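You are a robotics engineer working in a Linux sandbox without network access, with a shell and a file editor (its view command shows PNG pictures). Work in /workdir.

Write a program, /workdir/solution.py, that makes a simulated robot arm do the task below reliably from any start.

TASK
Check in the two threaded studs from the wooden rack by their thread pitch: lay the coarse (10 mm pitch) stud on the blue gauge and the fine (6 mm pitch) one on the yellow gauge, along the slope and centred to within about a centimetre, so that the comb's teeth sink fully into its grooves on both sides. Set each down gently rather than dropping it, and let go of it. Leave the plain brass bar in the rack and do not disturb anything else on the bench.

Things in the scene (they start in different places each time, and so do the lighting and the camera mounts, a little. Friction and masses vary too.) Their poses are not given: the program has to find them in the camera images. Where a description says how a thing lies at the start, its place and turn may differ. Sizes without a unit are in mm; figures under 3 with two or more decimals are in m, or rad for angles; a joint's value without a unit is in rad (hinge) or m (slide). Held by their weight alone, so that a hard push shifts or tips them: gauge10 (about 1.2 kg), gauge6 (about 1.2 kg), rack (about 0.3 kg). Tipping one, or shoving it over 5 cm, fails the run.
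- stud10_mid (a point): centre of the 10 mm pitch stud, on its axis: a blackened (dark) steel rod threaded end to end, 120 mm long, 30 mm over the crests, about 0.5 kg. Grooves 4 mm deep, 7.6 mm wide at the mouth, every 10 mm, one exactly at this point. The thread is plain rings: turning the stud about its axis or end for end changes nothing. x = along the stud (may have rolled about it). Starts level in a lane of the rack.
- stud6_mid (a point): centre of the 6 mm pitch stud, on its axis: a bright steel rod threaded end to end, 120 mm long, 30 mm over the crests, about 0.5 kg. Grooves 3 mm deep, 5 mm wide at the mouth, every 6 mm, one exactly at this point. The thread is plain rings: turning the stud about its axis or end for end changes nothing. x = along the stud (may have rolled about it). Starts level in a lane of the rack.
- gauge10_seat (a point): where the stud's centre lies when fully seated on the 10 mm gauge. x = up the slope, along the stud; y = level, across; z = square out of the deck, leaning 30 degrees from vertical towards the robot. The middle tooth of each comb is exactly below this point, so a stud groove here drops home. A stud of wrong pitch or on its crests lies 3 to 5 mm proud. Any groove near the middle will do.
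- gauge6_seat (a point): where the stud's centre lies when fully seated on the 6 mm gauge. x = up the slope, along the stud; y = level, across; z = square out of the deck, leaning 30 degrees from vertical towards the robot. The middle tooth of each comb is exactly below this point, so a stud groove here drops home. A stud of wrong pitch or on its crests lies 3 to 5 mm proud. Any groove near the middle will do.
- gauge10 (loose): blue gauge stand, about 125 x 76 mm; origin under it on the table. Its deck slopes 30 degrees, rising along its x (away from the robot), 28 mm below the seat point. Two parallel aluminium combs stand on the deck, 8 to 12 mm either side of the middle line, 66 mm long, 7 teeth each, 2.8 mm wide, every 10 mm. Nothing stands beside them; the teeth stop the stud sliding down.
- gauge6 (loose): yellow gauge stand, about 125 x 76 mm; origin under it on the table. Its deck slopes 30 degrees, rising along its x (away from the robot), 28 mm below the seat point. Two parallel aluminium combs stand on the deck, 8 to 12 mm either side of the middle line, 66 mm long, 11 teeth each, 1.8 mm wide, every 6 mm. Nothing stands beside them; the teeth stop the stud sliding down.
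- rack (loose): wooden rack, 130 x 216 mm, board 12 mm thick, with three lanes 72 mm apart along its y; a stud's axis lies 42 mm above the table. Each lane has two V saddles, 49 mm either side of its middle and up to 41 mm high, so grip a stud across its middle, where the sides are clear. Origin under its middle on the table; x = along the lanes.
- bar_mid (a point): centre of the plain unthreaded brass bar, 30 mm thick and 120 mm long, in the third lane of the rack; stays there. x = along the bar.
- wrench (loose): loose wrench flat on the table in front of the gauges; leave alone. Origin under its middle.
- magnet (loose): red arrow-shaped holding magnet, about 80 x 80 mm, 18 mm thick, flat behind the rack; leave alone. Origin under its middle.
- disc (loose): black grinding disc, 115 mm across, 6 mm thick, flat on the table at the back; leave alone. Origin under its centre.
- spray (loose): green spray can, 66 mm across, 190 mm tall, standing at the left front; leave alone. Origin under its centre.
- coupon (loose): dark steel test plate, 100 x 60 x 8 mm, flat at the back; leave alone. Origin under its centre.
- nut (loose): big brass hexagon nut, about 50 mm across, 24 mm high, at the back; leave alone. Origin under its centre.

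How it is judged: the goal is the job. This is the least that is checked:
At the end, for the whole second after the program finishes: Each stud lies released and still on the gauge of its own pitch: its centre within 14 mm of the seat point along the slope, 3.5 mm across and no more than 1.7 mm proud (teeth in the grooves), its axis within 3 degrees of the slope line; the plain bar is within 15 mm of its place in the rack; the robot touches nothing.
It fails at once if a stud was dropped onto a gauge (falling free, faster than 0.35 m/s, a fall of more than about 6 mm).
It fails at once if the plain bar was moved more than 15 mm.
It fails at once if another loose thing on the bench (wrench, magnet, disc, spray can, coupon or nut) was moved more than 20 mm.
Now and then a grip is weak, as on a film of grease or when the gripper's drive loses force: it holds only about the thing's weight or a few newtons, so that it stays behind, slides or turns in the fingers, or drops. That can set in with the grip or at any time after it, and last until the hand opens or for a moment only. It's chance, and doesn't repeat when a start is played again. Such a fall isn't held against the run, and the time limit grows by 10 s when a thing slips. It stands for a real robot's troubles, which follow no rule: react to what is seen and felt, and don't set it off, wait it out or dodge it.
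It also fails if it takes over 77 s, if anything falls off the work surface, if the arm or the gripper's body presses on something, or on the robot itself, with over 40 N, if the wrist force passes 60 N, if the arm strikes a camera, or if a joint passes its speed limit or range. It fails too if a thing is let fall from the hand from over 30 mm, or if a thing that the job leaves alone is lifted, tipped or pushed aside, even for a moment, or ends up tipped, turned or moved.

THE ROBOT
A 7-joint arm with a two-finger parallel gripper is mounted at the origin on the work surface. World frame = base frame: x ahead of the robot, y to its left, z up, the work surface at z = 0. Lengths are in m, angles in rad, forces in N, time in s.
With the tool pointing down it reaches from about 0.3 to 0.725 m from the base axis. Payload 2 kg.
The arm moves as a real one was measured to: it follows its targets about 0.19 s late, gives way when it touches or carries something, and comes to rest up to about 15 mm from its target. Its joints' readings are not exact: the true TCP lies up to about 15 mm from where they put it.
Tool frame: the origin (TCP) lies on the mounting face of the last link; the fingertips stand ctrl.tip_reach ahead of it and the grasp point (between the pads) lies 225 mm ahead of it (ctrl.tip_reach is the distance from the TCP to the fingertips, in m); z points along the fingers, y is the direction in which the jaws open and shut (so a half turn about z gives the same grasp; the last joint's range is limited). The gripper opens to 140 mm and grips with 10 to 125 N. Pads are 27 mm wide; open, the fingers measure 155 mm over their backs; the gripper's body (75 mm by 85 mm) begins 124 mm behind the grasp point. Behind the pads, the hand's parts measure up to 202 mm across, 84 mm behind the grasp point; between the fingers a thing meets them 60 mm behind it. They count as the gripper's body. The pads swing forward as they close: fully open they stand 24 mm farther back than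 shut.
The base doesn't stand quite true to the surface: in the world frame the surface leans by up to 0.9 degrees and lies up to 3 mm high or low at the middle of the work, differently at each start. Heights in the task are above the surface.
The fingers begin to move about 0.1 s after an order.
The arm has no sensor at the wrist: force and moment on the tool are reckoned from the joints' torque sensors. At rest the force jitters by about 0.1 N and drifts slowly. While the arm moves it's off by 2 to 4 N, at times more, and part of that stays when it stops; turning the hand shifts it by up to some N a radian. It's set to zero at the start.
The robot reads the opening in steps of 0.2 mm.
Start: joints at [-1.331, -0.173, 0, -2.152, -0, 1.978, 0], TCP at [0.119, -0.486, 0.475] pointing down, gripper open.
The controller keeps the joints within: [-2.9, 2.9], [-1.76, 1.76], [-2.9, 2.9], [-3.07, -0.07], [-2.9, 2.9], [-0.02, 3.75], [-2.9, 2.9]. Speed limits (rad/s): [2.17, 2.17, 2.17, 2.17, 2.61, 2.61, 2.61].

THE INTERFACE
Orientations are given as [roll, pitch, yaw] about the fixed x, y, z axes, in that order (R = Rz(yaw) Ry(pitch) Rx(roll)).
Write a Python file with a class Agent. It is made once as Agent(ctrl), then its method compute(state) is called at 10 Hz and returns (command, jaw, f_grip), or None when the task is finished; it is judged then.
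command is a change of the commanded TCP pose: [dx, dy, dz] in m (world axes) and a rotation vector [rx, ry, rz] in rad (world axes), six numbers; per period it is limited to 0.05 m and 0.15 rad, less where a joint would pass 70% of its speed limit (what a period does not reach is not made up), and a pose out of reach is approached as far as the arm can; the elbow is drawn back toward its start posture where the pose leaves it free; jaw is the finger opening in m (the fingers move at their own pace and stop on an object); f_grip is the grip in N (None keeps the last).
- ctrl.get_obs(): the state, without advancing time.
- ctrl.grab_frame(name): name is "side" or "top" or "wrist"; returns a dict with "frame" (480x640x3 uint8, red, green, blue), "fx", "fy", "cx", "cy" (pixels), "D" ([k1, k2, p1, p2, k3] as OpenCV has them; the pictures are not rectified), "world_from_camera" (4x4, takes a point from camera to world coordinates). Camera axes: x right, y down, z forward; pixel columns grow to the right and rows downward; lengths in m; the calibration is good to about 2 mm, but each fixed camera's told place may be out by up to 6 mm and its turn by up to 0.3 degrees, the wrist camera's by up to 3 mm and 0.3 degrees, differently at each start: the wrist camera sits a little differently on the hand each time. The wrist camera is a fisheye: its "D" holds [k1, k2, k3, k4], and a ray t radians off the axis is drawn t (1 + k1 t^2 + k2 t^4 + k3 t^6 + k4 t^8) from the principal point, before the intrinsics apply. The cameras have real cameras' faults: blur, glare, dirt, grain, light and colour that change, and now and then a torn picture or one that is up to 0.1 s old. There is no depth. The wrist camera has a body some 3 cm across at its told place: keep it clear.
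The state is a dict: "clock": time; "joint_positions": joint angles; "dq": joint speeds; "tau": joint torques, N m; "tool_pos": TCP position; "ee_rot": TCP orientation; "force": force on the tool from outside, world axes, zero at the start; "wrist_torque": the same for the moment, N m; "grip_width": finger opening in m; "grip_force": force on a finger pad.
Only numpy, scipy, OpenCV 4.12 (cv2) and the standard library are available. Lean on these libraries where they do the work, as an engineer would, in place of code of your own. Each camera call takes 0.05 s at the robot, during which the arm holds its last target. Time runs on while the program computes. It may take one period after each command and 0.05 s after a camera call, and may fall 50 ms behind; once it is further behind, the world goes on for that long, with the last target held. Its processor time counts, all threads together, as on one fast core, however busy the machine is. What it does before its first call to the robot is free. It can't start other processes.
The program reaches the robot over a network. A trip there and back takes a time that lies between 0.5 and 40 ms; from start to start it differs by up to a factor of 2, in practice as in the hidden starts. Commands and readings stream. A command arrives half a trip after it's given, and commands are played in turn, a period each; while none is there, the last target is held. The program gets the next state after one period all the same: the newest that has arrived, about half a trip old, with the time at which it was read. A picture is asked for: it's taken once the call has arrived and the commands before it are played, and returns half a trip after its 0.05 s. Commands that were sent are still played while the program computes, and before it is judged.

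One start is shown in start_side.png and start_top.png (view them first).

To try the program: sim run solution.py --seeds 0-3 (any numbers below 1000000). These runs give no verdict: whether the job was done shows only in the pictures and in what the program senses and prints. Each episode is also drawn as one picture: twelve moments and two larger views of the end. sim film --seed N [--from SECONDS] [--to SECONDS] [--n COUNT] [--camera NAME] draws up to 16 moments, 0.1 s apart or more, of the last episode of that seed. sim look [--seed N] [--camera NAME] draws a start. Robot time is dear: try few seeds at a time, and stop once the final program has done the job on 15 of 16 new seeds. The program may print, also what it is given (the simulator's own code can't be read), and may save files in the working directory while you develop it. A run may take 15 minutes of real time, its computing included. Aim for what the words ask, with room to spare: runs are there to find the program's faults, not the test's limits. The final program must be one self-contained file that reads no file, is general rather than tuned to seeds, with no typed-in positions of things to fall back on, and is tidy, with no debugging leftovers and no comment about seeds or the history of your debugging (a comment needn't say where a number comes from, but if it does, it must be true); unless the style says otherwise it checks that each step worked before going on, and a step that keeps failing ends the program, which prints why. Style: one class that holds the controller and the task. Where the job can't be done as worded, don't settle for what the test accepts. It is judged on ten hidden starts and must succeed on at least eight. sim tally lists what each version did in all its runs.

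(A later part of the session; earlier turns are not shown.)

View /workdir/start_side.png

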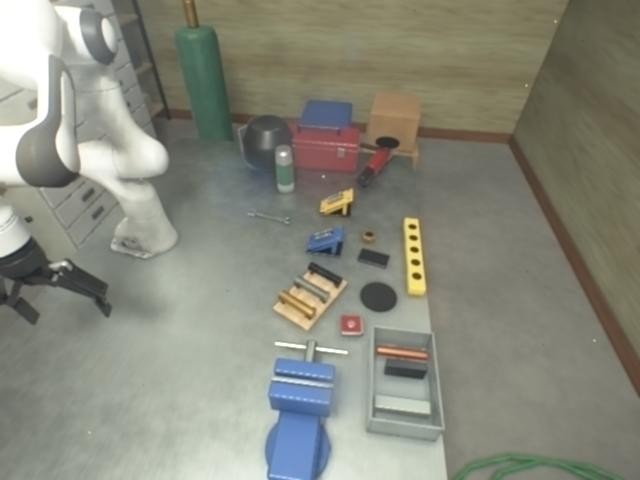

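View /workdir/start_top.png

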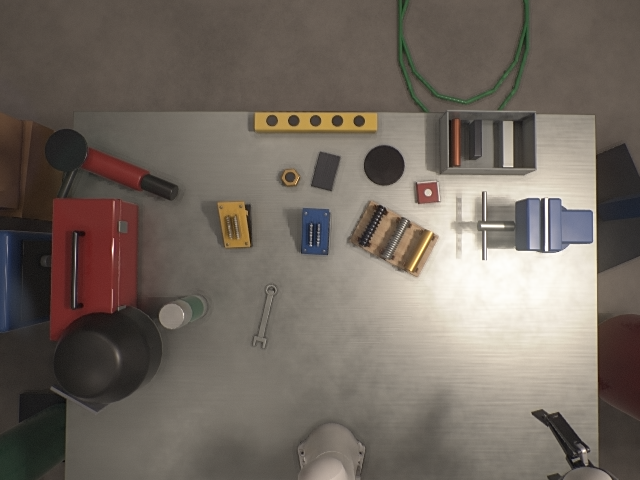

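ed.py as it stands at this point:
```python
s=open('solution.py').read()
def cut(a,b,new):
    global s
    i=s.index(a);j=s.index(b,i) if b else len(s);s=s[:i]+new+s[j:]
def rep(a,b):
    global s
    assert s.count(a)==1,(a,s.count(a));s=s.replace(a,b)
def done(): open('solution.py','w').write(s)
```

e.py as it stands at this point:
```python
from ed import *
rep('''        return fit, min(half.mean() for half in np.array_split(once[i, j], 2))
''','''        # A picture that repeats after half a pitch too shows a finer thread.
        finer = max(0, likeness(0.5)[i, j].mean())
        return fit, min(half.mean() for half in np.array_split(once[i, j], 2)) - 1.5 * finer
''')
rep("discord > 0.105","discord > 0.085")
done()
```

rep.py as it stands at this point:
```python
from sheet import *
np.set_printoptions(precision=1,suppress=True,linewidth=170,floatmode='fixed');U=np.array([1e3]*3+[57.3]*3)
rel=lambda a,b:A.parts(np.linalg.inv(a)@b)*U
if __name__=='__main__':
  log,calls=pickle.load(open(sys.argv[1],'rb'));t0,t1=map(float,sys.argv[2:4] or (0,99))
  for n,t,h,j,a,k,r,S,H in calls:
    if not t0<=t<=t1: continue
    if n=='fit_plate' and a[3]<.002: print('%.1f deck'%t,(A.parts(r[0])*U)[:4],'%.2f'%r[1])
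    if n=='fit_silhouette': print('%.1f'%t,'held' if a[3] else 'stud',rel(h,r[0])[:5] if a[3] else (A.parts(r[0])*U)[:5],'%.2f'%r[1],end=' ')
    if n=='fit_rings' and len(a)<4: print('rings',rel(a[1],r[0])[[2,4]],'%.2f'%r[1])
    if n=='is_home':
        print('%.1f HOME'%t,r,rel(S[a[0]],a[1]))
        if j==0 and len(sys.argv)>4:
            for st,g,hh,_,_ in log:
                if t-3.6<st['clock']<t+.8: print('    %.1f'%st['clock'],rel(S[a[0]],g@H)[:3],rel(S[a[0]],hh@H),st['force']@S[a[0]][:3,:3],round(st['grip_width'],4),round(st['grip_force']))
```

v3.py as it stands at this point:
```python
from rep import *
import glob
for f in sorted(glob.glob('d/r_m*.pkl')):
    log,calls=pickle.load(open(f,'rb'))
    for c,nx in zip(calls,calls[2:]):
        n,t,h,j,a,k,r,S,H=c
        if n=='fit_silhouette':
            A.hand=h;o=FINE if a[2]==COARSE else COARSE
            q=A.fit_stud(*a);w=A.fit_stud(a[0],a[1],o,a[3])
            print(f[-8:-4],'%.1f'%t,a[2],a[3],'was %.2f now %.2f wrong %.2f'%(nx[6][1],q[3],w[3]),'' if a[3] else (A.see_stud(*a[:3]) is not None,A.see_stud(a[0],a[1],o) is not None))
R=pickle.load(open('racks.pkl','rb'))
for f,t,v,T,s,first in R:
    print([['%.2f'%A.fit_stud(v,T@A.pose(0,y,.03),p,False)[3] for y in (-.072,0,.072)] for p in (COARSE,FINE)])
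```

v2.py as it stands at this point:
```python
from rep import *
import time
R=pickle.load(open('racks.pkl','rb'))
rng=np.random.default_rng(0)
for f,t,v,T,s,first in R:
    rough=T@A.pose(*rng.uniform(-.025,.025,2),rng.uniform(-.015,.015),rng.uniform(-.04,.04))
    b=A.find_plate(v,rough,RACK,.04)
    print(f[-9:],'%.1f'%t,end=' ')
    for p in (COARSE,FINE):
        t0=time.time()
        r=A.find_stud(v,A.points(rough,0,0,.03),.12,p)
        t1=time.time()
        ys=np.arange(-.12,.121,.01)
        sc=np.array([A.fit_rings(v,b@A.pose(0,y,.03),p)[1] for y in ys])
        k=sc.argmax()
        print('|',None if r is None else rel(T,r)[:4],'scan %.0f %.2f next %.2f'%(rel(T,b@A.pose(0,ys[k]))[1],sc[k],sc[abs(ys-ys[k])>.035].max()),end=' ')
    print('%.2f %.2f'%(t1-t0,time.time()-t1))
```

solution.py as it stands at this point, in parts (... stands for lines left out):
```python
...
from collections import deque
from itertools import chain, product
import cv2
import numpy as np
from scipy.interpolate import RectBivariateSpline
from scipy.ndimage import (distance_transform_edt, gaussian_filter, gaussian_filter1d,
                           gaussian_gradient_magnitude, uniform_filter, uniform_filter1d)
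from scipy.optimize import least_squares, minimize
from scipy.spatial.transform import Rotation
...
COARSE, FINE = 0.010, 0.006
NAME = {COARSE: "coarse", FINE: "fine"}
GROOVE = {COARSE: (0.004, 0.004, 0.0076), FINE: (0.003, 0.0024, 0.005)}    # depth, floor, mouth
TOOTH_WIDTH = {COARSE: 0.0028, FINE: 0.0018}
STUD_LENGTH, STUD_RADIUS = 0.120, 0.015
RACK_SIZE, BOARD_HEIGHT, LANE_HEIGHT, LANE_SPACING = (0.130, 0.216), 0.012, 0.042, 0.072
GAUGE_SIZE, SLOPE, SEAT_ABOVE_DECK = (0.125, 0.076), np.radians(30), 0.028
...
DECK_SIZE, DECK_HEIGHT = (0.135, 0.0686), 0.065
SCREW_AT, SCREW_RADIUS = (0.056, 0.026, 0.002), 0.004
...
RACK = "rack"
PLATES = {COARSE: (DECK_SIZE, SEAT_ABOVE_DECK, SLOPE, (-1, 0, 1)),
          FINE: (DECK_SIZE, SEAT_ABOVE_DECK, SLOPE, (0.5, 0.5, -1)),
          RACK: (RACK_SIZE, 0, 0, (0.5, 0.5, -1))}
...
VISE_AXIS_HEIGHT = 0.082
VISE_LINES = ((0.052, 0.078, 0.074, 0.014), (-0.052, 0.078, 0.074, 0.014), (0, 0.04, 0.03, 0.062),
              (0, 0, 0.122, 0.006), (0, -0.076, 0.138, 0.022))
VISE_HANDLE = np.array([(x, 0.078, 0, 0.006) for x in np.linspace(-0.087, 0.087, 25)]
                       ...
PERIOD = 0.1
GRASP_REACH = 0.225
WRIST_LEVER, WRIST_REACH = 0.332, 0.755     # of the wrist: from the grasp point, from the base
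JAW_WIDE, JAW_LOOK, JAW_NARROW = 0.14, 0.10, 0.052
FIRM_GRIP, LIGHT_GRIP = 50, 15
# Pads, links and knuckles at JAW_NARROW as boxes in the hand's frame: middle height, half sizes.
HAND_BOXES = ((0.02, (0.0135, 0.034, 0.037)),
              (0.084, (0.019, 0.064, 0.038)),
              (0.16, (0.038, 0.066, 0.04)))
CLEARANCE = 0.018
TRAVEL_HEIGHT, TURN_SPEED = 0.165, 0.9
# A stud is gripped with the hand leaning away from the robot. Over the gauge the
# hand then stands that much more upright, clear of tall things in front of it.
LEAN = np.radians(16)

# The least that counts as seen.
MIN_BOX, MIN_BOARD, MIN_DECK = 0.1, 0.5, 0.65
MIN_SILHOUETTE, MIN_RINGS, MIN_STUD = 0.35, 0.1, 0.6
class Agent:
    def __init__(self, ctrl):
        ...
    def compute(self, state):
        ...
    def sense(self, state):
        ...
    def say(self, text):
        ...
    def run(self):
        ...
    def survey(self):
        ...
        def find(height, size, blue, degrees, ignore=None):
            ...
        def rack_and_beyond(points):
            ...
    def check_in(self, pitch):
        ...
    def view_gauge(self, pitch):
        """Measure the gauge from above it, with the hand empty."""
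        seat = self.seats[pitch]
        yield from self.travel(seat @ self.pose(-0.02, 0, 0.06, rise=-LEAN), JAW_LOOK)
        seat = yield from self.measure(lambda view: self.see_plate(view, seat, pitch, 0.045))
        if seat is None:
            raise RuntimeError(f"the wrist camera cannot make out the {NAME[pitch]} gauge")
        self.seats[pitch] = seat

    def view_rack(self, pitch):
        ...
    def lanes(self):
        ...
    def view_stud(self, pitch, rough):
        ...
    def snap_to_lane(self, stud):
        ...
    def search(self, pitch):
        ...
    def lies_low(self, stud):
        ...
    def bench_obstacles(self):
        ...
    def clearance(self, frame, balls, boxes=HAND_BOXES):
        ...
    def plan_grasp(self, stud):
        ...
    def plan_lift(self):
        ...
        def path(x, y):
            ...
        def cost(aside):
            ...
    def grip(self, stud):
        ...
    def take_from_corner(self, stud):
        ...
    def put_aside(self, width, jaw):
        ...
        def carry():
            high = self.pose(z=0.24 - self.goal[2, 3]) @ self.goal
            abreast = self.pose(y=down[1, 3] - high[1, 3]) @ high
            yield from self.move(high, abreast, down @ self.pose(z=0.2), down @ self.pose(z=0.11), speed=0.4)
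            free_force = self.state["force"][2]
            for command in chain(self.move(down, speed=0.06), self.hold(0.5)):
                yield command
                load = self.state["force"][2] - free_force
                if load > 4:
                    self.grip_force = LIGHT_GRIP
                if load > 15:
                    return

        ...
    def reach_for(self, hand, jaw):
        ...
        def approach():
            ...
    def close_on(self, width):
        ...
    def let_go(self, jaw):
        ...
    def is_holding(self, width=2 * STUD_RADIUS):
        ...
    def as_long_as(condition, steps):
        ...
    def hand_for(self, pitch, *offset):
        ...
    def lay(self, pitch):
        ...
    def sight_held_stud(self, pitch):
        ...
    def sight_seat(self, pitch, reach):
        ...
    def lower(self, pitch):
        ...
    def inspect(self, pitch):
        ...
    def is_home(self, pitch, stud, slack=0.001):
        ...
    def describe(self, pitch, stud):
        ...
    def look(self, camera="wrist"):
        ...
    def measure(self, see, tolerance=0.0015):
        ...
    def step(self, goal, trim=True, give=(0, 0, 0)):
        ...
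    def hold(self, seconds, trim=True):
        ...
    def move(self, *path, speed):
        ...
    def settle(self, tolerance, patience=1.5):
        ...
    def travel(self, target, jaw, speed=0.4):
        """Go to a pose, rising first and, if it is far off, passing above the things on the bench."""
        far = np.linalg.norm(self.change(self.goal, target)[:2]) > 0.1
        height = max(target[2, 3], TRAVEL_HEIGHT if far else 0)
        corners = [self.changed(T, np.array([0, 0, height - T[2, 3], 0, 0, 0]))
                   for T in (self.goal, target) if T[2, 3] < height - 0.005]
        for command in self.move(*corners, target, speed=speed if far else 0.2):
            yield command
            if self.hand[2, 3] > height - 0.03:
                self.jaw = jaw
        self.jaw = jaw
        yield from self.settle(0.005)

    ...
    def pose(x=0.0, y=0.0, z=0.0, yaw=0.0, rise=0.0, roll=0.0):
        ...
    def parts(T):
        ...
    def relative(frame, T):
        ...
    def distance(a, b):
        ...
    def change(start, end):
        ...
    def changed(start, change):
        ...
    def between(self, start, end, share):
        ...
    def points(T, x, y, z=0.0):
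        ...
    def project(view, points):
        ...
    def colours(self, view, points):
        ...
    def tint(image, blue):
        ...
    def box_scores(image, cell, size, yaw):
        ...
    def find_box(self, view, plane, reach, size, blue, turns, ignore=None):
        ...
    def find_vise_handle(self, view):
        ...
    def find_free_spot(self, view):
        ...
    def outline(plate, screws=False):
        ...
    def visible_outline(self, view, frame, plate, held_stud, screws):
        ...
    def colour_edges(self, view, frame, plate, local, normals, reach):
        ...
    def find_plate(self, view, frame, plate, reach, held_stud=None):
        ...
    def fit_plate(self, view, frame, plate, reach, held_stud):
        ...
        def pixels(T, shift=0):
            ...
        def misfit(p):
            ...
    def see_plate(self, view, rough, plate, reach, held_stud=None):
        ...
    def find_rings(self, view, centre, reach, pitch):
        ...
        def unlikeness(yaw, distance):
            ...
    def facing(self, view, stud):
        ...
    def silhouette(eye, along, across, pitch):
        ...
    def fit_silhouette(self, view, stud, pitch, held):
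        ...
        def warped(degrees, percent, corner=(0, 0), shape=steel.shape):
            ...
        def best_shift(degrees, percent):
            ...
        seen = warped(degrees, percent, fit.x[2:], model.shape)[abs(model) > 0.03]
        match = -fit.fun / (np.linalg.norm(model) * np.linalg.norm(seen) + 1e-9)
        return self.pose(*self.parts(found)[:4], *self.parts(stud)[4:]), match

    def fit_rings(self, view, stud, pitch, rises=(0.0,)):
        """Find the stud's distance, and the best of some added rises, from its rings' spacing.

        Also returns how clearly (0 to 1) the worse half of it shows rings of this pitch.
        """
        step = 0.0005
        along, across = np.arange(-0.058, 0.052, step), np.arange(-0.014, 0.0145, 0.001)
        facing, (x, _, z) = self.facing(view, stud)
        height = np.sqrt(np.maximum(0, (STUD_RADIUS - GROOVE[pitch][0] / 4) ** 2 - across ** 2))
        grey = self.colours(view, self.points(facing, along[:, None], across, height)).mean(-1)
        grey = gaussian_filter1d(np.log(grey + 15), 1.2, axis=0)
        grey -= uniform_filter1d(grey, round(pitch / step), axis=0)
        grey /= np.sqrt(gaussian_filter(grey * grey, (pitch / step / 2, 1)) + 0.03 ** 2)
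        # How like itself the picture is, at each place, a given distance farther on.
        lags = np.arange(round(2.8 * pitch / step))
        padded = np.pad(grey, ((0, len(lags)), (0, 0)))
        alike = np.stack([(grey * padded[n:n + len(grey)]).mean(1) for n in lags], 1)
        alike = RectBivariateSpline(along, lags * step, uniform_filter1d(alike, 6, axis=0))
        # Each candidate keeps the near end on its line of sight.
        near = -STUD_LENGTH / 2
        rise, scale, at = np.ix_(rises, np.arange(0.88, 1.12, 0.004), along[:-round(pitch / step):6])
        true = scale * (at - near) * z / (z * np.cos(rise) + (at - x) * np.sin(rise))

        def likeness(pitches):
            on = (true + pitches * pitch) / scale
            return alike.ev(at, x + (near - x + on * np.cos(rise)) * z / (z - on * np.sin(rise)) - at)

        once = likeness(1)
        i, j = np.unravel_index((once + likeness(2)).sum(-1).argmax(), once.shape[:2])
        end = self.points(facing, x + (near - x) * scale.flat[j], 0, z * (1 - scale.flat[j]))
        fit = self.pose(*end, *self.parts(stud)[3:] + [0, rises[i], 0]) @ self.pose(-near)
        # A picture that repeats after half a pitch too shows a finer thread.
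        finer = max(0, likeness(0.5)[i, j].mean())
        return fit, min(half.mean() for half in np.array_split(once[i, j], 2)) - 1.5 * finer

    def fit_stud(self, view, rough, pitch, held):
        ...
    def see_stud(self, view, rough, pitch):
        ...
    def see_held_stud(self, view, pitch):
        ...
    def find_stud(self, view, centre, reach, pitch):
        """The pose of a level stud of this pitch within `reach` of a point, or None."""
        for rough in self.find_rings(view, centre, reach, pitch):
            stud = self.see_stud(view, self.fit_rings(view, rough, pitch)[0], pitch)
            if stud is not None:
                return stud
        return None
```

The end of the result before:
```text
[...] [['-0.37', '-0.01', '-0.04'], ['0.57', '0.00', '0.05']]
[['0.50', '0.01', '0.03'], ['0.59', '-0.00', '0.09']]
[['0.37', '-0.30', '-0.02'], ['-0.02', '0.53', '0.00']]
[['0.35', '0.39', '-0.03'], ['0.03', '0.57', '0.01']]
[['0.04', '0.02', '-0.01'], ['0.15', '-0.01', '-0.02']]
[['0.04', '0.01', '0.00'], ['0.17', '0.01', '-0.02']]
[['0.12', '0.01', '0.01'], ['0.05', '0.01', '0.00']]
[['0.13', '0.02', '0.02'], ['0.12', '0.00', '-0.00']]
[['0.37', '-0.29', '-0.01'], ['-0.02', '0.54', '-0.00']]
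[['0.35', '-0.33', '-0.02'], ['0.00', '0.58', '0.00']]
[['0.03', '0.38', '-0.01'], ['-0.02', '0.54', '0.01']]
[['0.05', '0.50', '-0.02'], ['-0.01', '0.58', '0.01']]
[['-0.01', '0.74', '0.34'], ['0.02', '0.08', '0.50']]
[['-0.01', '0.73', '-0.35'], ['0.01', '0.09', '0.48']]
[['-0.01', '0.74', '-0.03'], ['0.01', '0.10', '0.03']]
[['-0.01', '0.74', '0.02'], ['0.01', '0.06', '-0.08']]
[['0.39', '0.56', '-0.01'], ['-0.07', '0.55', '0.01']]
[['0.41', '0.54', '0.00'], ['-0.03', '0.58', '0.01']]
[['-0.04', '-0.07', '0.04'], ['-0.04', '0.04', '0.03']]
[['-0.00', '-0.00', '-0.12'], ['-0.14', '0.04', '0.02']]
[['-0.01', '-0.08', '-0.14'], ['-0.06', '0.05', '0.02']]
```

```bash
cd /workdir && cat > e.py <<'EOF'
from ed import *
rep('''            stud = self.see_stud(view, self.fit_rings(view, rough, pitch)[0], pitch)
            if stud is not None:
''','''            by_rings, rings = self.fit_rings(view, rough, pitch)
            _, other_rings = self.fit_rings(view, rough, FINE if pitch == COARSE else COARSE)
            stud = self.see_stud(view, by_rings, pitch) if rings > other_rings else None
            if stud is not None:
''')
rep("Also returns how clearly (0 to 1) the worse","Also returns how clearly (up to 1) the worse")
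done()
EOF
python3 e.py; cat > v3.py <<'EOF'
from rep import *
R=pickle.load(open('racks.pkl','rb'));rng=np.random.default_rng(1)
for f,t,v,T,s,first in R:
    row=[]
    for y in (-.072,0,.072):
        r=T@A.pose(rng.uniform(-.008,.008),y+rng.uniform(-.004,.004),.03+rng.uniform(-.02,.02),rng.uniform(-.07,.07))
        A.find_rings=lambda *a:[r]
        row.append('%5.2f %5.2f %-2s'%(*(A.fit_rings(v,r,p)[1] for p in (COARSE,FINE)),''.join(NAME[p][0].upper() for p in (COARSE,FINE) if A.find_stud(v,None,0,p) is not None)))
    print(' | '.join(row))
EOF
python3 v3.py; python3 v2.py | sed 's/scan[^|]*//g'
```

```text
-0.02  0.01    |  0.58  0.06 C  | -0.37  0.44 F 
-0.01  0.01    |  0.55  0.15 C  | -0.35  0.43 F 
-0.00  0.00    | -0.13 -0.02    | -0.38  0.48 F 
-0.01 -0.00    | -0.12  0.05    | -0.35  0.42 F 
-0.47  0.51 F  | -0.02 -0.01    |  0.55  0.04 C 
-0.30  0.40 F  | -0.01  0.00    |  0.72  0.11 C 
-0.44  0.55 F  | -0.00 -0.00    | -0.14 -0.06   
-0.34  0.43 F  |  0.01 -0.02    |  0.03  0.02   
 0.51  0.02 C  | -0.35  0.47 F  | -0.05 -0.00   
 0.20  0.06 C  | -0.41  0.51 F  | -0.03 -0.02   
-0.05  0.00    | -0.02  0.00    | -0.02 -0.02   
-0.05 -0.00    | -0.04  0.02    |  0.01 -0.05   
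-0.06 -0.03    | -0.04  0.02    | -0.02 -0.04   
-0.08  0.08    | -0.06  0.02    | -0.02 -0.03   
 0.40  0.02 C  | -0.26  0.51 F  | -0.02  0.02   
 0.39  0.02 C  | -0.28  0.39 F  | -0.01  0.00   
-0.06 -0.00    | -0.23  0.54 F  | -0.02  0.01   
 0.04 -0.02    | -0.22  0.53 F  | -0.02 -0.01   
-0.03  0.02    |  0.61  0.17 C  | -0.21  0.42 F 
-0.02  0.01    |  0.69  0.07 C  | -0.34  0.34 F 
 0.01  0.02    |  0.66  0.14 C  | -0.26 -0.12   
-0.02  0.01    |  0.50  0.14 C  | -0.11 -0.07   
 0.39 -0.02 C  | -0.58  0.58 F  | -0.02  0.01   
 0.31  0.03 C  | -0.40  0.54 F  | -0.00  0.01   
 0.08 -0.07    |  0.02  0.02    | -0.12  0.05   
 0.04 -0.04    | -0.03 -0.00    | -0.11  0.02   
 0.06 -0.06    | -0.01  0.00    | -0.09  0.07   
81224.pkl 8.3 | [-0.3  1.2 31.1 -0.1] | [-0.6 73.6 29.7 -0.2] 
81224.pkl 8.5 | [-0.2  1.7 31.6 -0.5] | [-0.6 73.8 29.0 -0.4] 
81224.pkl 54.5 | None | [-0.5 74.0 29.3 -0.1] 
81224.pkl 54.6 | None | [-0.2 73.8 30.0 -0.1] 
49231.pkl 7.5 | [-0.3 73.0 28.3  0.3] | [ -0.6 -70.7  34.0  -0.4] 
49231.pkl 7.7 | [-0.9 73.3 28.8  0.3] | [ -0.8 -70.2  35.1  -0.7] 
49231.pkl 63.7 | None | [  5.2 -70.0  34.9  -0.2] 
49231.pkl 63.8 | None | [ -1.2 -70.6  33.3  -0.7] 
46366.pkl 8.8 | [ -0.5 -71.0  33.4  -1.1] | [-0.9  2.0 29.7  1.5] 
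46366.pkl 9.0 | [ -0.6 -70.8  33.9  -1.3] | [-0.7  1.8 28.1  0.9] 
46366.pkl 54.6 | None | [  15.7 -112.9   33.6   -1.1] 
46366.pkl 54.8 | None | [  15.8 -114.0   32.7   -2.0] 
46366.pkl 54.9 | None | [  15.2 -112.8   36.8   -2.5] 
46366.pkl 55.1 | None | [  15.2 -115.7   26.7   -1.4] 
29093.pkl 8.9 | [ -0.5 -70.8  33.8  -1.1] | [-1.0  1.9 29.1  1.5] 
29093.pkl 9.0 | [ -0.5 -71.2  33.5  -1.3] | [-0.9  1.8 29.0  0.8] 
29093.pkl 35.2 | None | [-0.1  1.2 30.8 -0.3] 
29093.pkl 35.4 | None | [-0.2  1.5 28.7  0.5] 
19533.pkl 8.4 | [-0.8  3.1 32.8  0.0] | [-1.1 74.0 31.4  0.2] 
19533.pkl 8.6 | [-1.1  2.6 32.6  1.1] | [-1.2 74.4 30.5 -0.5] 
19533.pkl 32.4 | [-0.9  3.8 34.0  0.5] | None 
19533.pkl 32.6 | [-0.1  3.2 33.0  0.3] | None 
95795.pkl 7.4 | [ -0.5 -71.2  32.0  -0.2] | [-0.5  0.3 25.5  0.4] 
95795.pkl 7.7 | [ -0.4 -71.3  31.6   0.0] | [-0.4  0.9 25.7  1.1] 
95795.pkl 30.1 | [ -1.3 -41.0  32.7  -0.3] | None 
95795.pkl 30.3 | [ -1.6 -42.2  37.2  -0.3] | None 
95795.pkl 30.5 | [ -1.5 -42.2  36.0  -0.1] | None
```

```bash
cd /workdir && sim run solution.py --seeds 110-113; sim tally | tail -1
```

```text
seed 110: ran (50.93 s, 0.47 s of it while the program computed)
  peaks (forces smoothed over 0.04 s; joint_speed as a share of its limit): {'wrist_N': 7.91, 'joint_speed': 0.52}
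  printed:
     26.5 s: the coarse stud lies -2.6 mm along, -0.4 mm across, -1.7 mm above and -0.2 degrees off the seat
     49.6 s: the fine stud lies -2.1 mm along, 0.8 mm across, -3.1 mm above and 0.4 degrees off the seat
     49.6 s: both studs are checked in
seed 111: ran (50.04 s, 0.45 s of it while the program computed)
  peaks (forces smoothed over 0.04 s; joint_speed as a share of its limit): {'wrist_N': 7.86, 'joint_speed': 0.37}
  printed:
     25.8 s: the fine stud lies -1.1 mm along, 1.2 mm across, -2.8 mm above and 0.9 degrees off the seat
     48.7 s: the coarse stud lies -1.7 mm along, 1.0 mm across, -2.6 mm above and -0.2 degrees off the seat
     48.7 s: both studs are checked in
seed 112: ran (40.02 s, 0.21 s of it while the program computed)
  peaks (forces smoothed over 0.04 s; joint_speed as a share of its limit): {'wrist_N': 7.74, 'joint_speed': 0.64}
  printed:
     20.3 s: the fine gauge does not show past the stud
     27.6 s: the fine stud has not sunk in: 3.2 mm along, 0.7 mm across, 1.1 mm above and -0.1 degrees off the seat
     38.7 s: giving up: the wrist camera cannot make out the fine gauge
seed 113: ran (50.14 s, 0.62 s of it while the program computed)
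  peaks (forces smoothed over 0.04 s; joint_speed as a share of its limit): {'wrist_N': 7.31, 'joint_speed': 0.5}
  printed:
     26.3 s: the fine stud lies -1.9 mm along, -0.2 mm across, -0.6 mm above and -0.2 degrees off the seat
     48.8 s: the coarse stud lies -1.7 mm along, 0.1 mm across, -1.9 mm above and -0.1 degrees off the seat
     48.8 s: both studs are checked in
seed 110 drawn, picture: /workdir/pics/film_47_110.png
seed 111 drawn, picture: /workdir/pics/film_47_111.png
seed 112 drawn, picture: /workdir/pics/film_47_112.png
seed 113 drawn, picture: /workdir/pics/film_47_113.png
4 run
version 21, solution.py as it stands: 4 runs, on seeds 110-113; peak wrist force 8 N, highest fall 0 mm, largest shift of a thing to be left alone 42 mm
```

View /workdir/pics/film_47_112.png

```bash
cd /workdir && sim film --seed 112 --from 3 --to 39 --n 16 --camera wrist; ls -t pics | head -2
```

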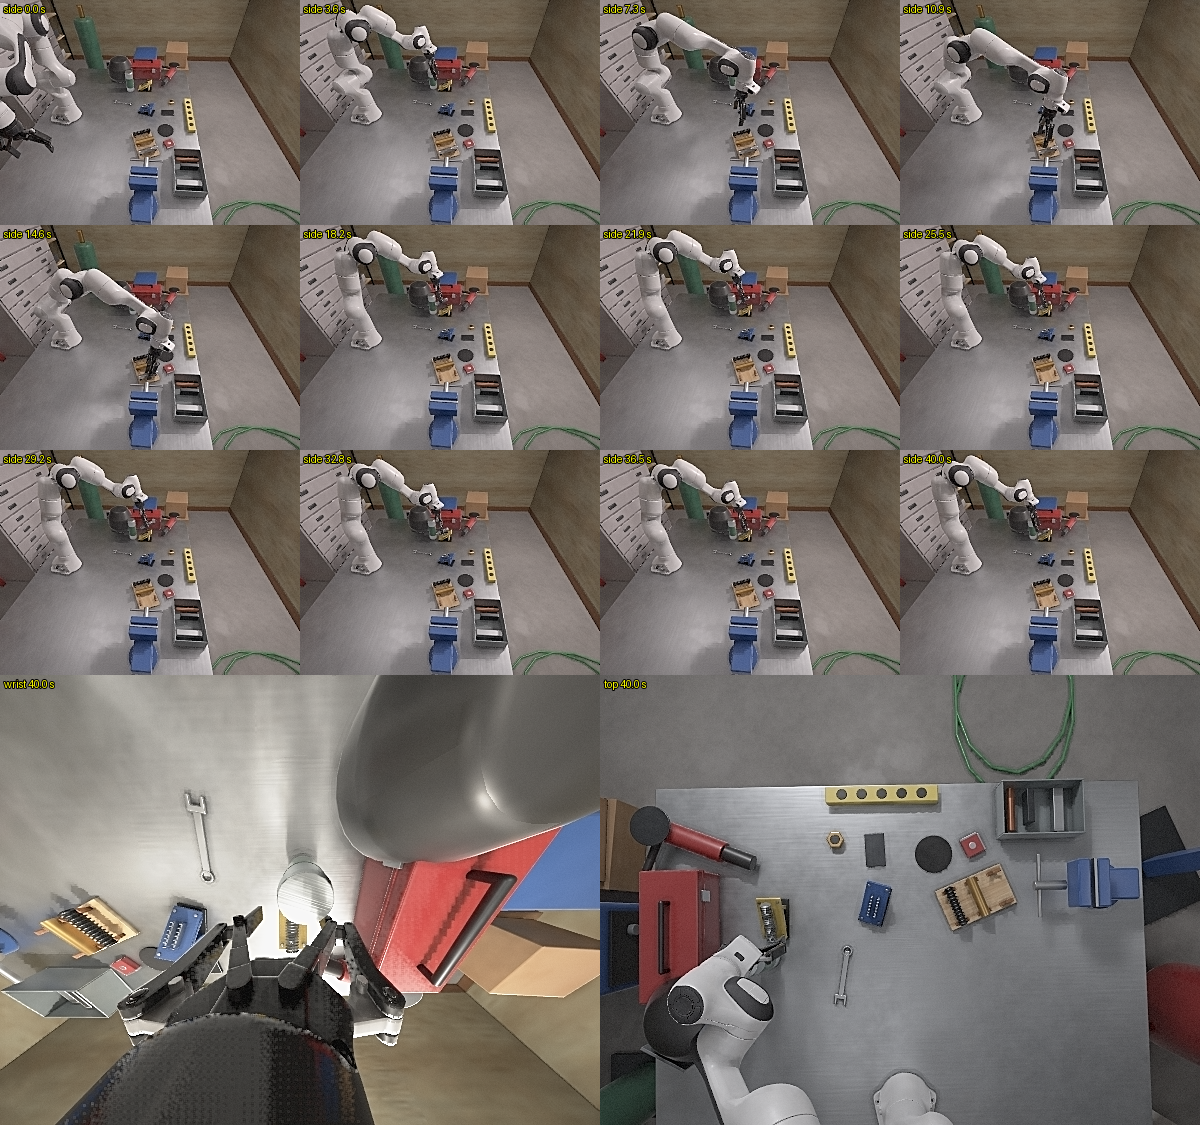

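```text
picture: /workdir/pics/part_2_112.png
part_2_112.png
film_47_113.png
```

View /workdir/pics/part_2_112.png

```bash
cd /workdir && sim look --seed 112 --camera top; ls; ls pics | grep -v film | head -100; sim look --help
```

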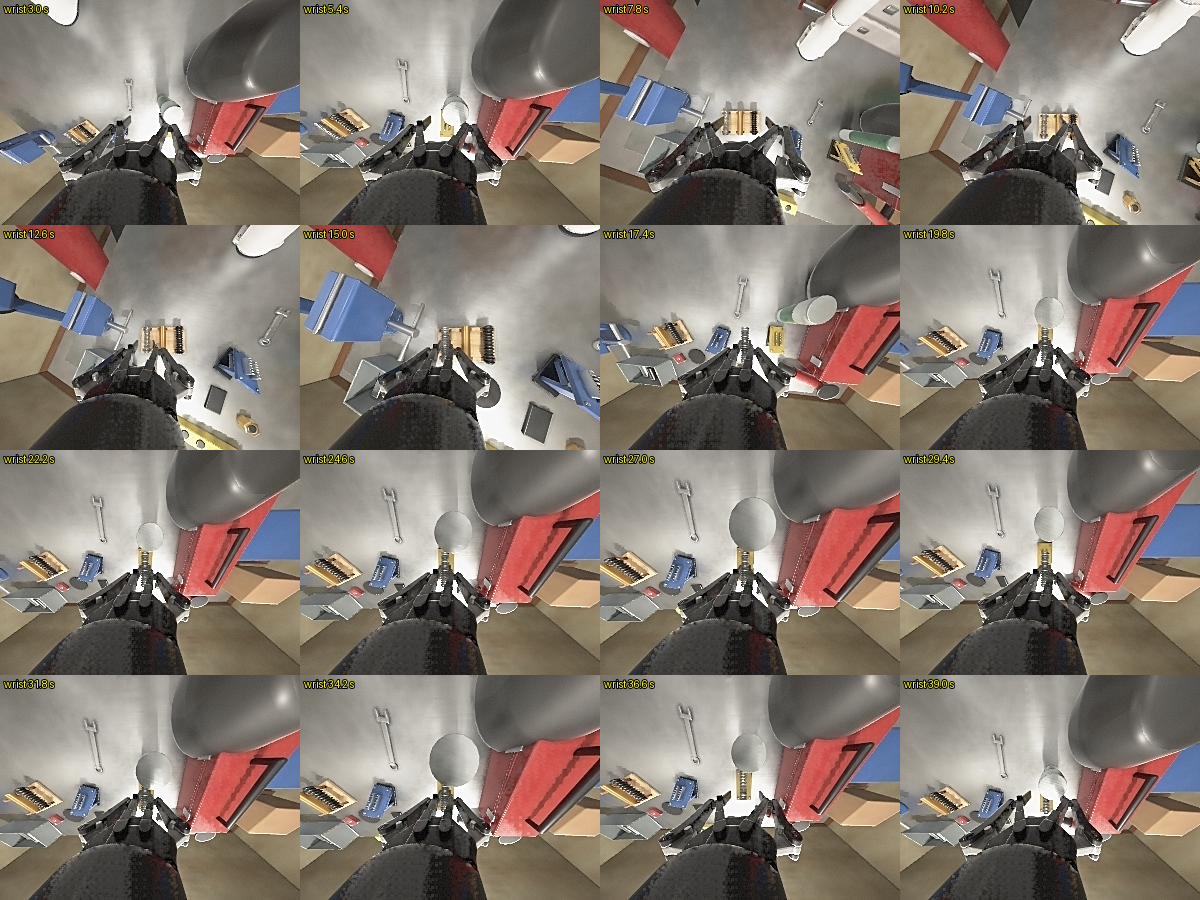

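```text
picture: /workdir/pics/look_79.png
askew.py
corner.py
d
dev.py
drop.py
e.py
ed.py
go.sh
head.txt
lib0.py
lib1.py
loose.py
m.png
m2.png
p0.py
p1.py
pics
racks.pkl
rackviews.pkl
rep.py
rk.py
sheet.py
solution.py
start_side.png
start_top.png
t0.py
t1.py
t10.py
t11.py
t2.py
t3.py
t4.py
t5.py
t6.py
t7.py
t8.py
t9.py
tail.py
tr.py
v.py
v2.py
v3.py
v4.py
vis0.py
look_1.png
look_10.png
look_11.png
look_12.png
look_13.png
look_14.png
look_15.png
look_16.png
look_17.png
look_18.png
look_19.png
look_2.png
look_20.png
look_21.png
look_22.png
look_23.png
look_24.png
look_25.png
look_26.png
look_27.png
look_28.png
look_29.png
look_3.png
look_30.png
look_31.png
look_32.png
look_33.png
look_34.png
look_35.png
look_36.png
look_37.png
look_38.png
look_39.png
look_4.png
look_40.png
look_41.png
look_42.png
look_43.png
look_44.png
look_45.png
look_46.png
look_47.png
look_48.png
look_49.png
look_5.png
look_50.png
look_51.png
look_52.png
look_53.png
look_54.png
look_55.png
look_56.png
look_57.png
look_58.png
look_59.png
look_6.png
look_60.png
look_61.png
look_62.png
look_63.png
look_64.png
look_65.png
look_66.png
look_67.png
look_68.png
look_69.png
look_7.png
look_70.png
look_71.png
look_72.png
look_73.png
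look_74.png
look_75.png
look_76.png
look_77.png
look_78.png
look_79.png
look_8.png
look_9.png
part_0_0.png
part_1_13.png
part_2_112.png
usage: sim look [-h] [--seed SEED] [--camera CAMERA]

options:
  -h, --help       show this help message and exit
  --seed SEED
  --camera CAMERA
```

```bash
cd /workdir && for s in 110 111 113; do sim look --seed $s --camera top; done; python3 - <<'EOF'
import cv2,numpy as np
rows=[]
for l,s in ((80,110),(81,111),(79,112),(82,113)):
    a=cv2.resize(cv2.imread(f'pics/look_{l}.png'),(600,450),interpolation=cv2.INTER_AREA);b=cv2.imread(f'pics/film_47_{s}.png')[675:,600:]
    rows.append(np.hstack([x[110:370,90:500] for x in (a,b,cv2.absdiff(a,b))]))
cv2.imwrite('m.png',cv2.resize(np.vstack(rows),None,fx=1.4,fy=1.4))
EOF
```

View /workdir/m.png

```text
picture: /workdir/pics/look_80.png
picture: /workdir/pics/look_81.png
picture: /workdir/pics/look_82.png
```

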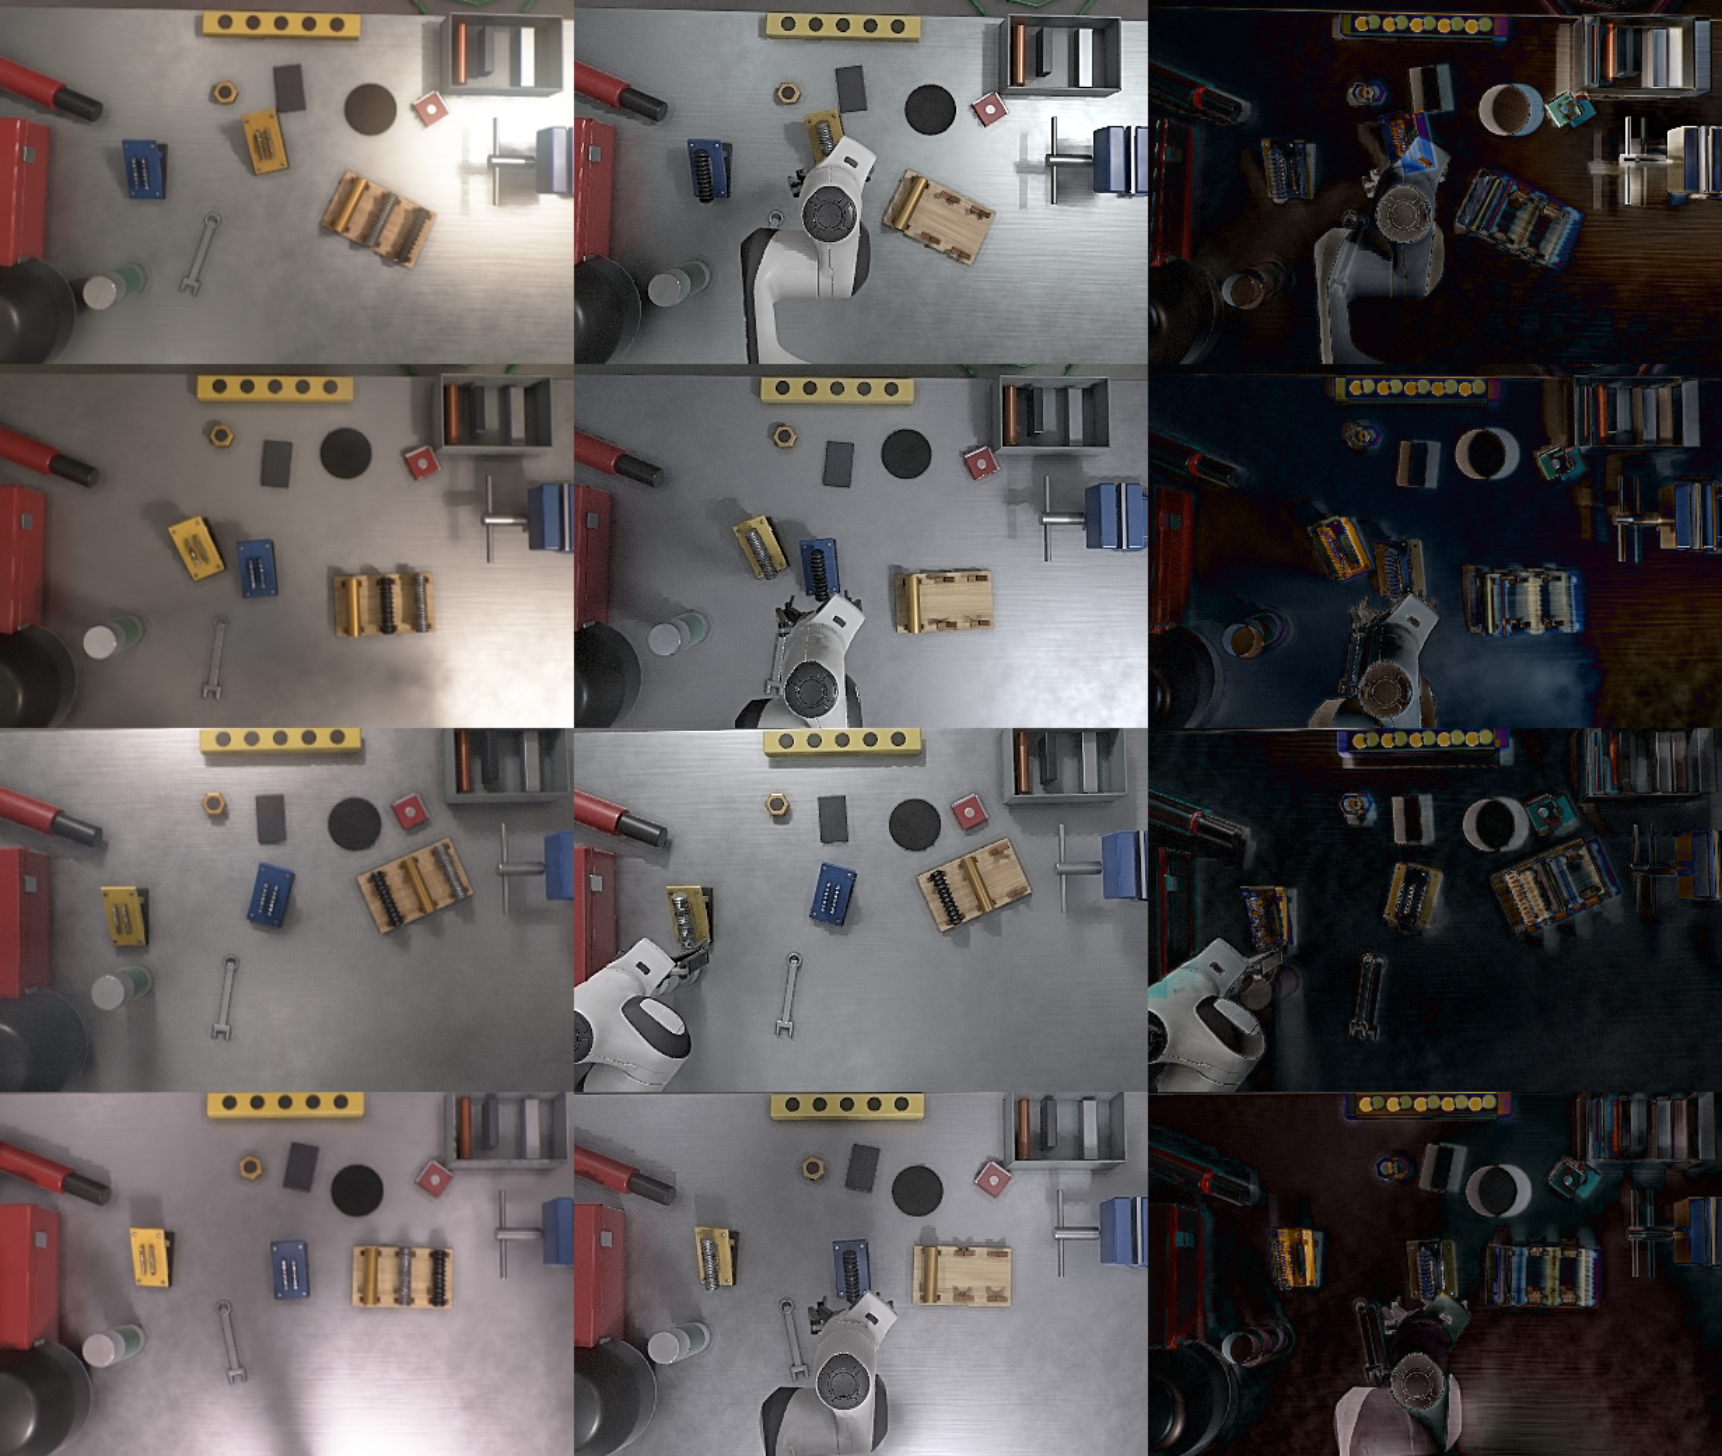

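```bash
cd /workdir && sim film --seed 112 --from 2.4 --to 4.7 --n 12 --camera wrist
```

View /workdir/pics/part_3_112.png

```text
picture: /workdir/pics/part_3_112.png
```

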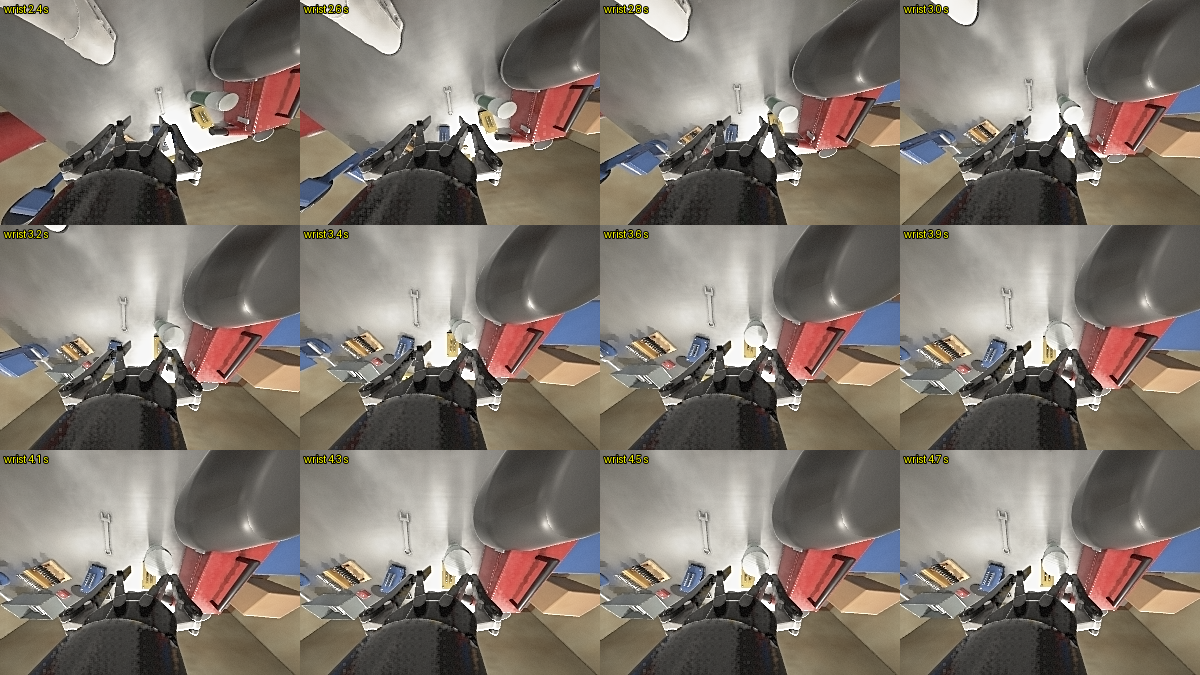

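```bash
cd /workdir && cat > v3.py <<'EOF'
from rep import *
import glob
log,calls=pickle.load(open(sorted(glob.glob('d/r_m*.pkl'))[0],'rb'))
top=[c[6] for c in calls if c[0]=='look' and len(c[6]['D'])==5][0]
c=[c for c in calls if c[0]=='look' and len(c[6]['D'])==4][0]
C=A.relative(c[2],c[6]['world_from_camera']);print(C[:3,3]*1e3)
seat=A.pose(z=.089,rise=SLOPE)
for name,off in (('view',(-.02,0,.06)),('hover',(.026,0,.04)),('down',(0,0,0))):
  for l in (0,5,16,23,30):
    e=(seat@A.pose(*off,rise=-np.radians(l))@C)[:3,3];p=A.points(seat,-.068,0,-.028)
    print(name,l,e*1e3,'sight line at z=190: x=%.0f'%(1e3*(p+(e-p)*(.19-p[2])/(e[2]-p[2]))[0]),'angle to deck normal %.0f'%np.degrees(np.arctan2(*A.points(np.linalg.inv(seat),*e)[[0,2]])))
# can against gauges
rows=[]
for f in sorted(glob.glob('pics/look_*.png')):
    im=cv2.imread(f)
    if im.shape!=(480,640,3): continue
    v=dict(top,frame=im[...,::-1].copy())
    A.look=lambda *a:dict(v);A.seats={}
    try: list(A.survey())
    except Exception as e: continue
    x,y=np.mgrid[.2:.55:.004,.2:.5:.004]
    col=np.log(A.colours(v,A.points(A.pose(z=.08),x,y))+15);g=col[...,1]-(col[...,0]+col[...,2])/2
    g=np.minimum(g,col[...,1]-col[...,0])
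    k=cv2.GaussianBlur(g,(0,0),5).argmax();can=A.pose(x.flat[k],y.flat[k])
    s=min(A.seats.values(),key=lambda s:A.distance(s,can));fl=A.pose(*s[:2,3],0,A.parts(s)[3])
    rows.append((*rel(fl,can)[:2],*can[:2,3]*1e3,*s[:2,3]*1e3,max(np.hypot(*q[:2,3]) for q in A.seats.values())*1e3))
rows=np.array(rows);print(len(rows),rows.min(0),rows.max(0));print(rows[np.argsort(np.hypot(rows[:,0],rows[:,1]))][:16])
EOF
python3 v3.py
```

```text
[-70.6  19.4 204.6]
view 0 [-210.8   19.4  272.8] sight line at z=190: x=-154 angle to deck normal -19
view 5 [-197.8   19.4  286.6] sight line at z=190: x=-140 angle to deck normal -15
view 16 [-165.3   19.4  312.4] sight line at z=190: x=-113 angle to deck normal -7
view 23 [-142.3   19.4  325.4] sight line at z=190: x=-98 angle to deck normal -1
view 30 [-117.9   19.4  335.6] sight line at z=190: x=-83 angle to deck normal 4
hover 0 [-160.9   19.4  278.5] sight line at z=190: x=-119 angle to deck normal -10
hover 5 [-147.9   19.4  292.2] sight line at z=190: x=-108 angle to deck normal -6
hover 16 [-115.5   19.4  318.1] sight line at z=190: x=-84 angle to deck normal 3
hover 23 [-92.5  19.4 331.1] sight line at z=190: x=-70 angle to deck normal 9
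hover 30 [-68.1  19.4 341.2] sight line at z=190: x=-57 angle to deck normal 15
down 0 [-163.5   19.4  230.9] sight line at z=190: x=-139 angle to deck normal -19
down 5 [-150.5   19.4  244.6] sight line at z=190: x=-124 angle to deck normal -14
down 16 [-118.0   19.4  270.4] sight line at z=190: x=-93 angle to deck normal -3
down 23 [-95.0  19.4 283.5] sight line at z=190: x=-76 angle to deck normal 4
down 30 [-70.6  19.4 293.6] sight line at z=190: x=-60 angle to deck normal 11
81 [-454.5  -43.1  200.0  200.0  480.5  -20.3  548.3] [ 64.5 408.1 548.0 496.0 714.6 373.5 721.5]
[[  64.5   69.7  548.0  364.0  499.3  282.4  607.2]
 [-109.9  -26.8  420.0  312.0  528.3  344.8  630.8]
 [ -66.5   93.2  424.0  384.0  517.5  317.9  663.0]
 [ -97.9   78.2  392.0  340.0  508.1  292.9  592.7]
 [-127.7   34.7  396.0  340.0  522.5  301.2  603.0]
 [-128.0   37.9  392.0  296.0  523.5  273.0  590.4]
 [-131.7  -26.7  388.0  312.0  521.7  325.4  618.6]
 [-136.2   18.6  352.0  332.0  480.5  283.2  647.9]
 [-137.5  -10.3  400.0  288.0  537.1  273.5  602.7]
 [-130.7   56.1  392.0  376.0  502.6  286.5  592.7]
 [-143.2   49.7  400.0  360.0  546.5  321.1  674.2]
 [-153.6   24.4  380.0  332.0  535.2  323.4  625.3]
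 [-153.8   27.1  420.0  324.0  573.4  295.0  644.8]
 [-157.2    9.9  420.0  356.0  573.6  321.2  657.4]
 [-123.1  103.2  428.0  316.0  562.1  227.6  646.6]
 [-139.6   86.1  444.0  356.0  574.3  256.4  679.3]]
```

```bash
cd /workdir && cat > e.py <<'EOF'
from ed import *
rep('''TRAVEL_HEIGHT, TURN_SPEED = 0.165, 0.9
''','''TRAVEL_HEIGHT, SAFE_HEIGHT = 0.165, 0.24    # above the gauges, above the spray can
TURN_SPEED = 0.9
''')
rep('''        """Measure the gauge from above it, with the hand empty."""
''','''        """Measure the gauge with the empty hand upright, so that nothing in front of it hides it."""
''')
rep("seat @ self.pose(-0.02, 0, 0.06, rise=-LEAN), JAW_LOOK","seat @ self.pose(z=0.093, rise=-SLOPE), JAW_LOOK")
rep("z=0.24 - self.goal","z=SAFE_HEIGHT - self.goal")
rep('''        height = max(target[2, 3], TRAVEL_HEIGHT if far else 0)
''','''        passage = TRAVEL_HEIGHT if self.is_holding() else SAFE_HEIGHT
        height = max(target[2, 3], passage if far else 0)
''')
done()
EOF
python3 e.py; rm d/r_m*; python3 - <<'EOF'
import re
s=open('/workdir/v3.py').read().replace("rows.append((","rows.append((").replace("for q in A.seats.values())*1e3))","for q in A.seats.values())*1e3,int(f[10:-4])))")
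open('/workdir/v3.py','w').write(s)
EOF
python3 v3.py | tail -16; ls -l --time-style=full-iso pics/look_{1,2,3,4,5,6,7,77,78}.png; grep -l "look_" *.py
```

```text
-rw-r--r-- 1 agent agent 348776 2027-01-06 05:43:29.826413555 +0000 pics/look_1.png
-rw-r--r-- 1 agent agent 341310 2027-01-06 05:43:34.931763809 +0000 pics/look_2.png
-rw-r--r-- 1 agent agent 556180 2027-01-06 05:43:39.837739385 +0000 pics/look_3.png
-rw-r--r-- 1 agent agent 391422 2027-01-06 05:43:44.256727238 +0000 pics/look_4.png
-rw-r--r-- 1 agent agent 349886 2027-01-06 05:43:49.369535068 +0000 pics/look_5.png
-rw-r--r-- 1 agent agent 350377 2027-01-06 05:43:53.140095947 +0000 pics/look_6.png
-rw-r--r-- 1 agent agent 505283 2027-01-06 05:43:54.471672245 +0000 pics/look_7.png
-rw-r--r-- 1 agent agent 509993 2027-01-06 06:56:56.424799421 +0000 pics/look_77.png
-rw-r--r-- 1 agent agent 345868 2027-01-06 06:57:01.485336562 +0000 pics/look_78.png
t0.py
t7.py
t9.py
v3.py
Traceback (most recent call last):
  File "/workdir/v3.py", line 3, in <module>
    log,calls=pickle.load(open(sorted(glob.glob('d/r_m*.pkl'))[0],'rb'))
                               ~~~~~~~~~~~~~~~~~~~~~~~~~~~~~~~^^^
IndexError: list index out of range
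```

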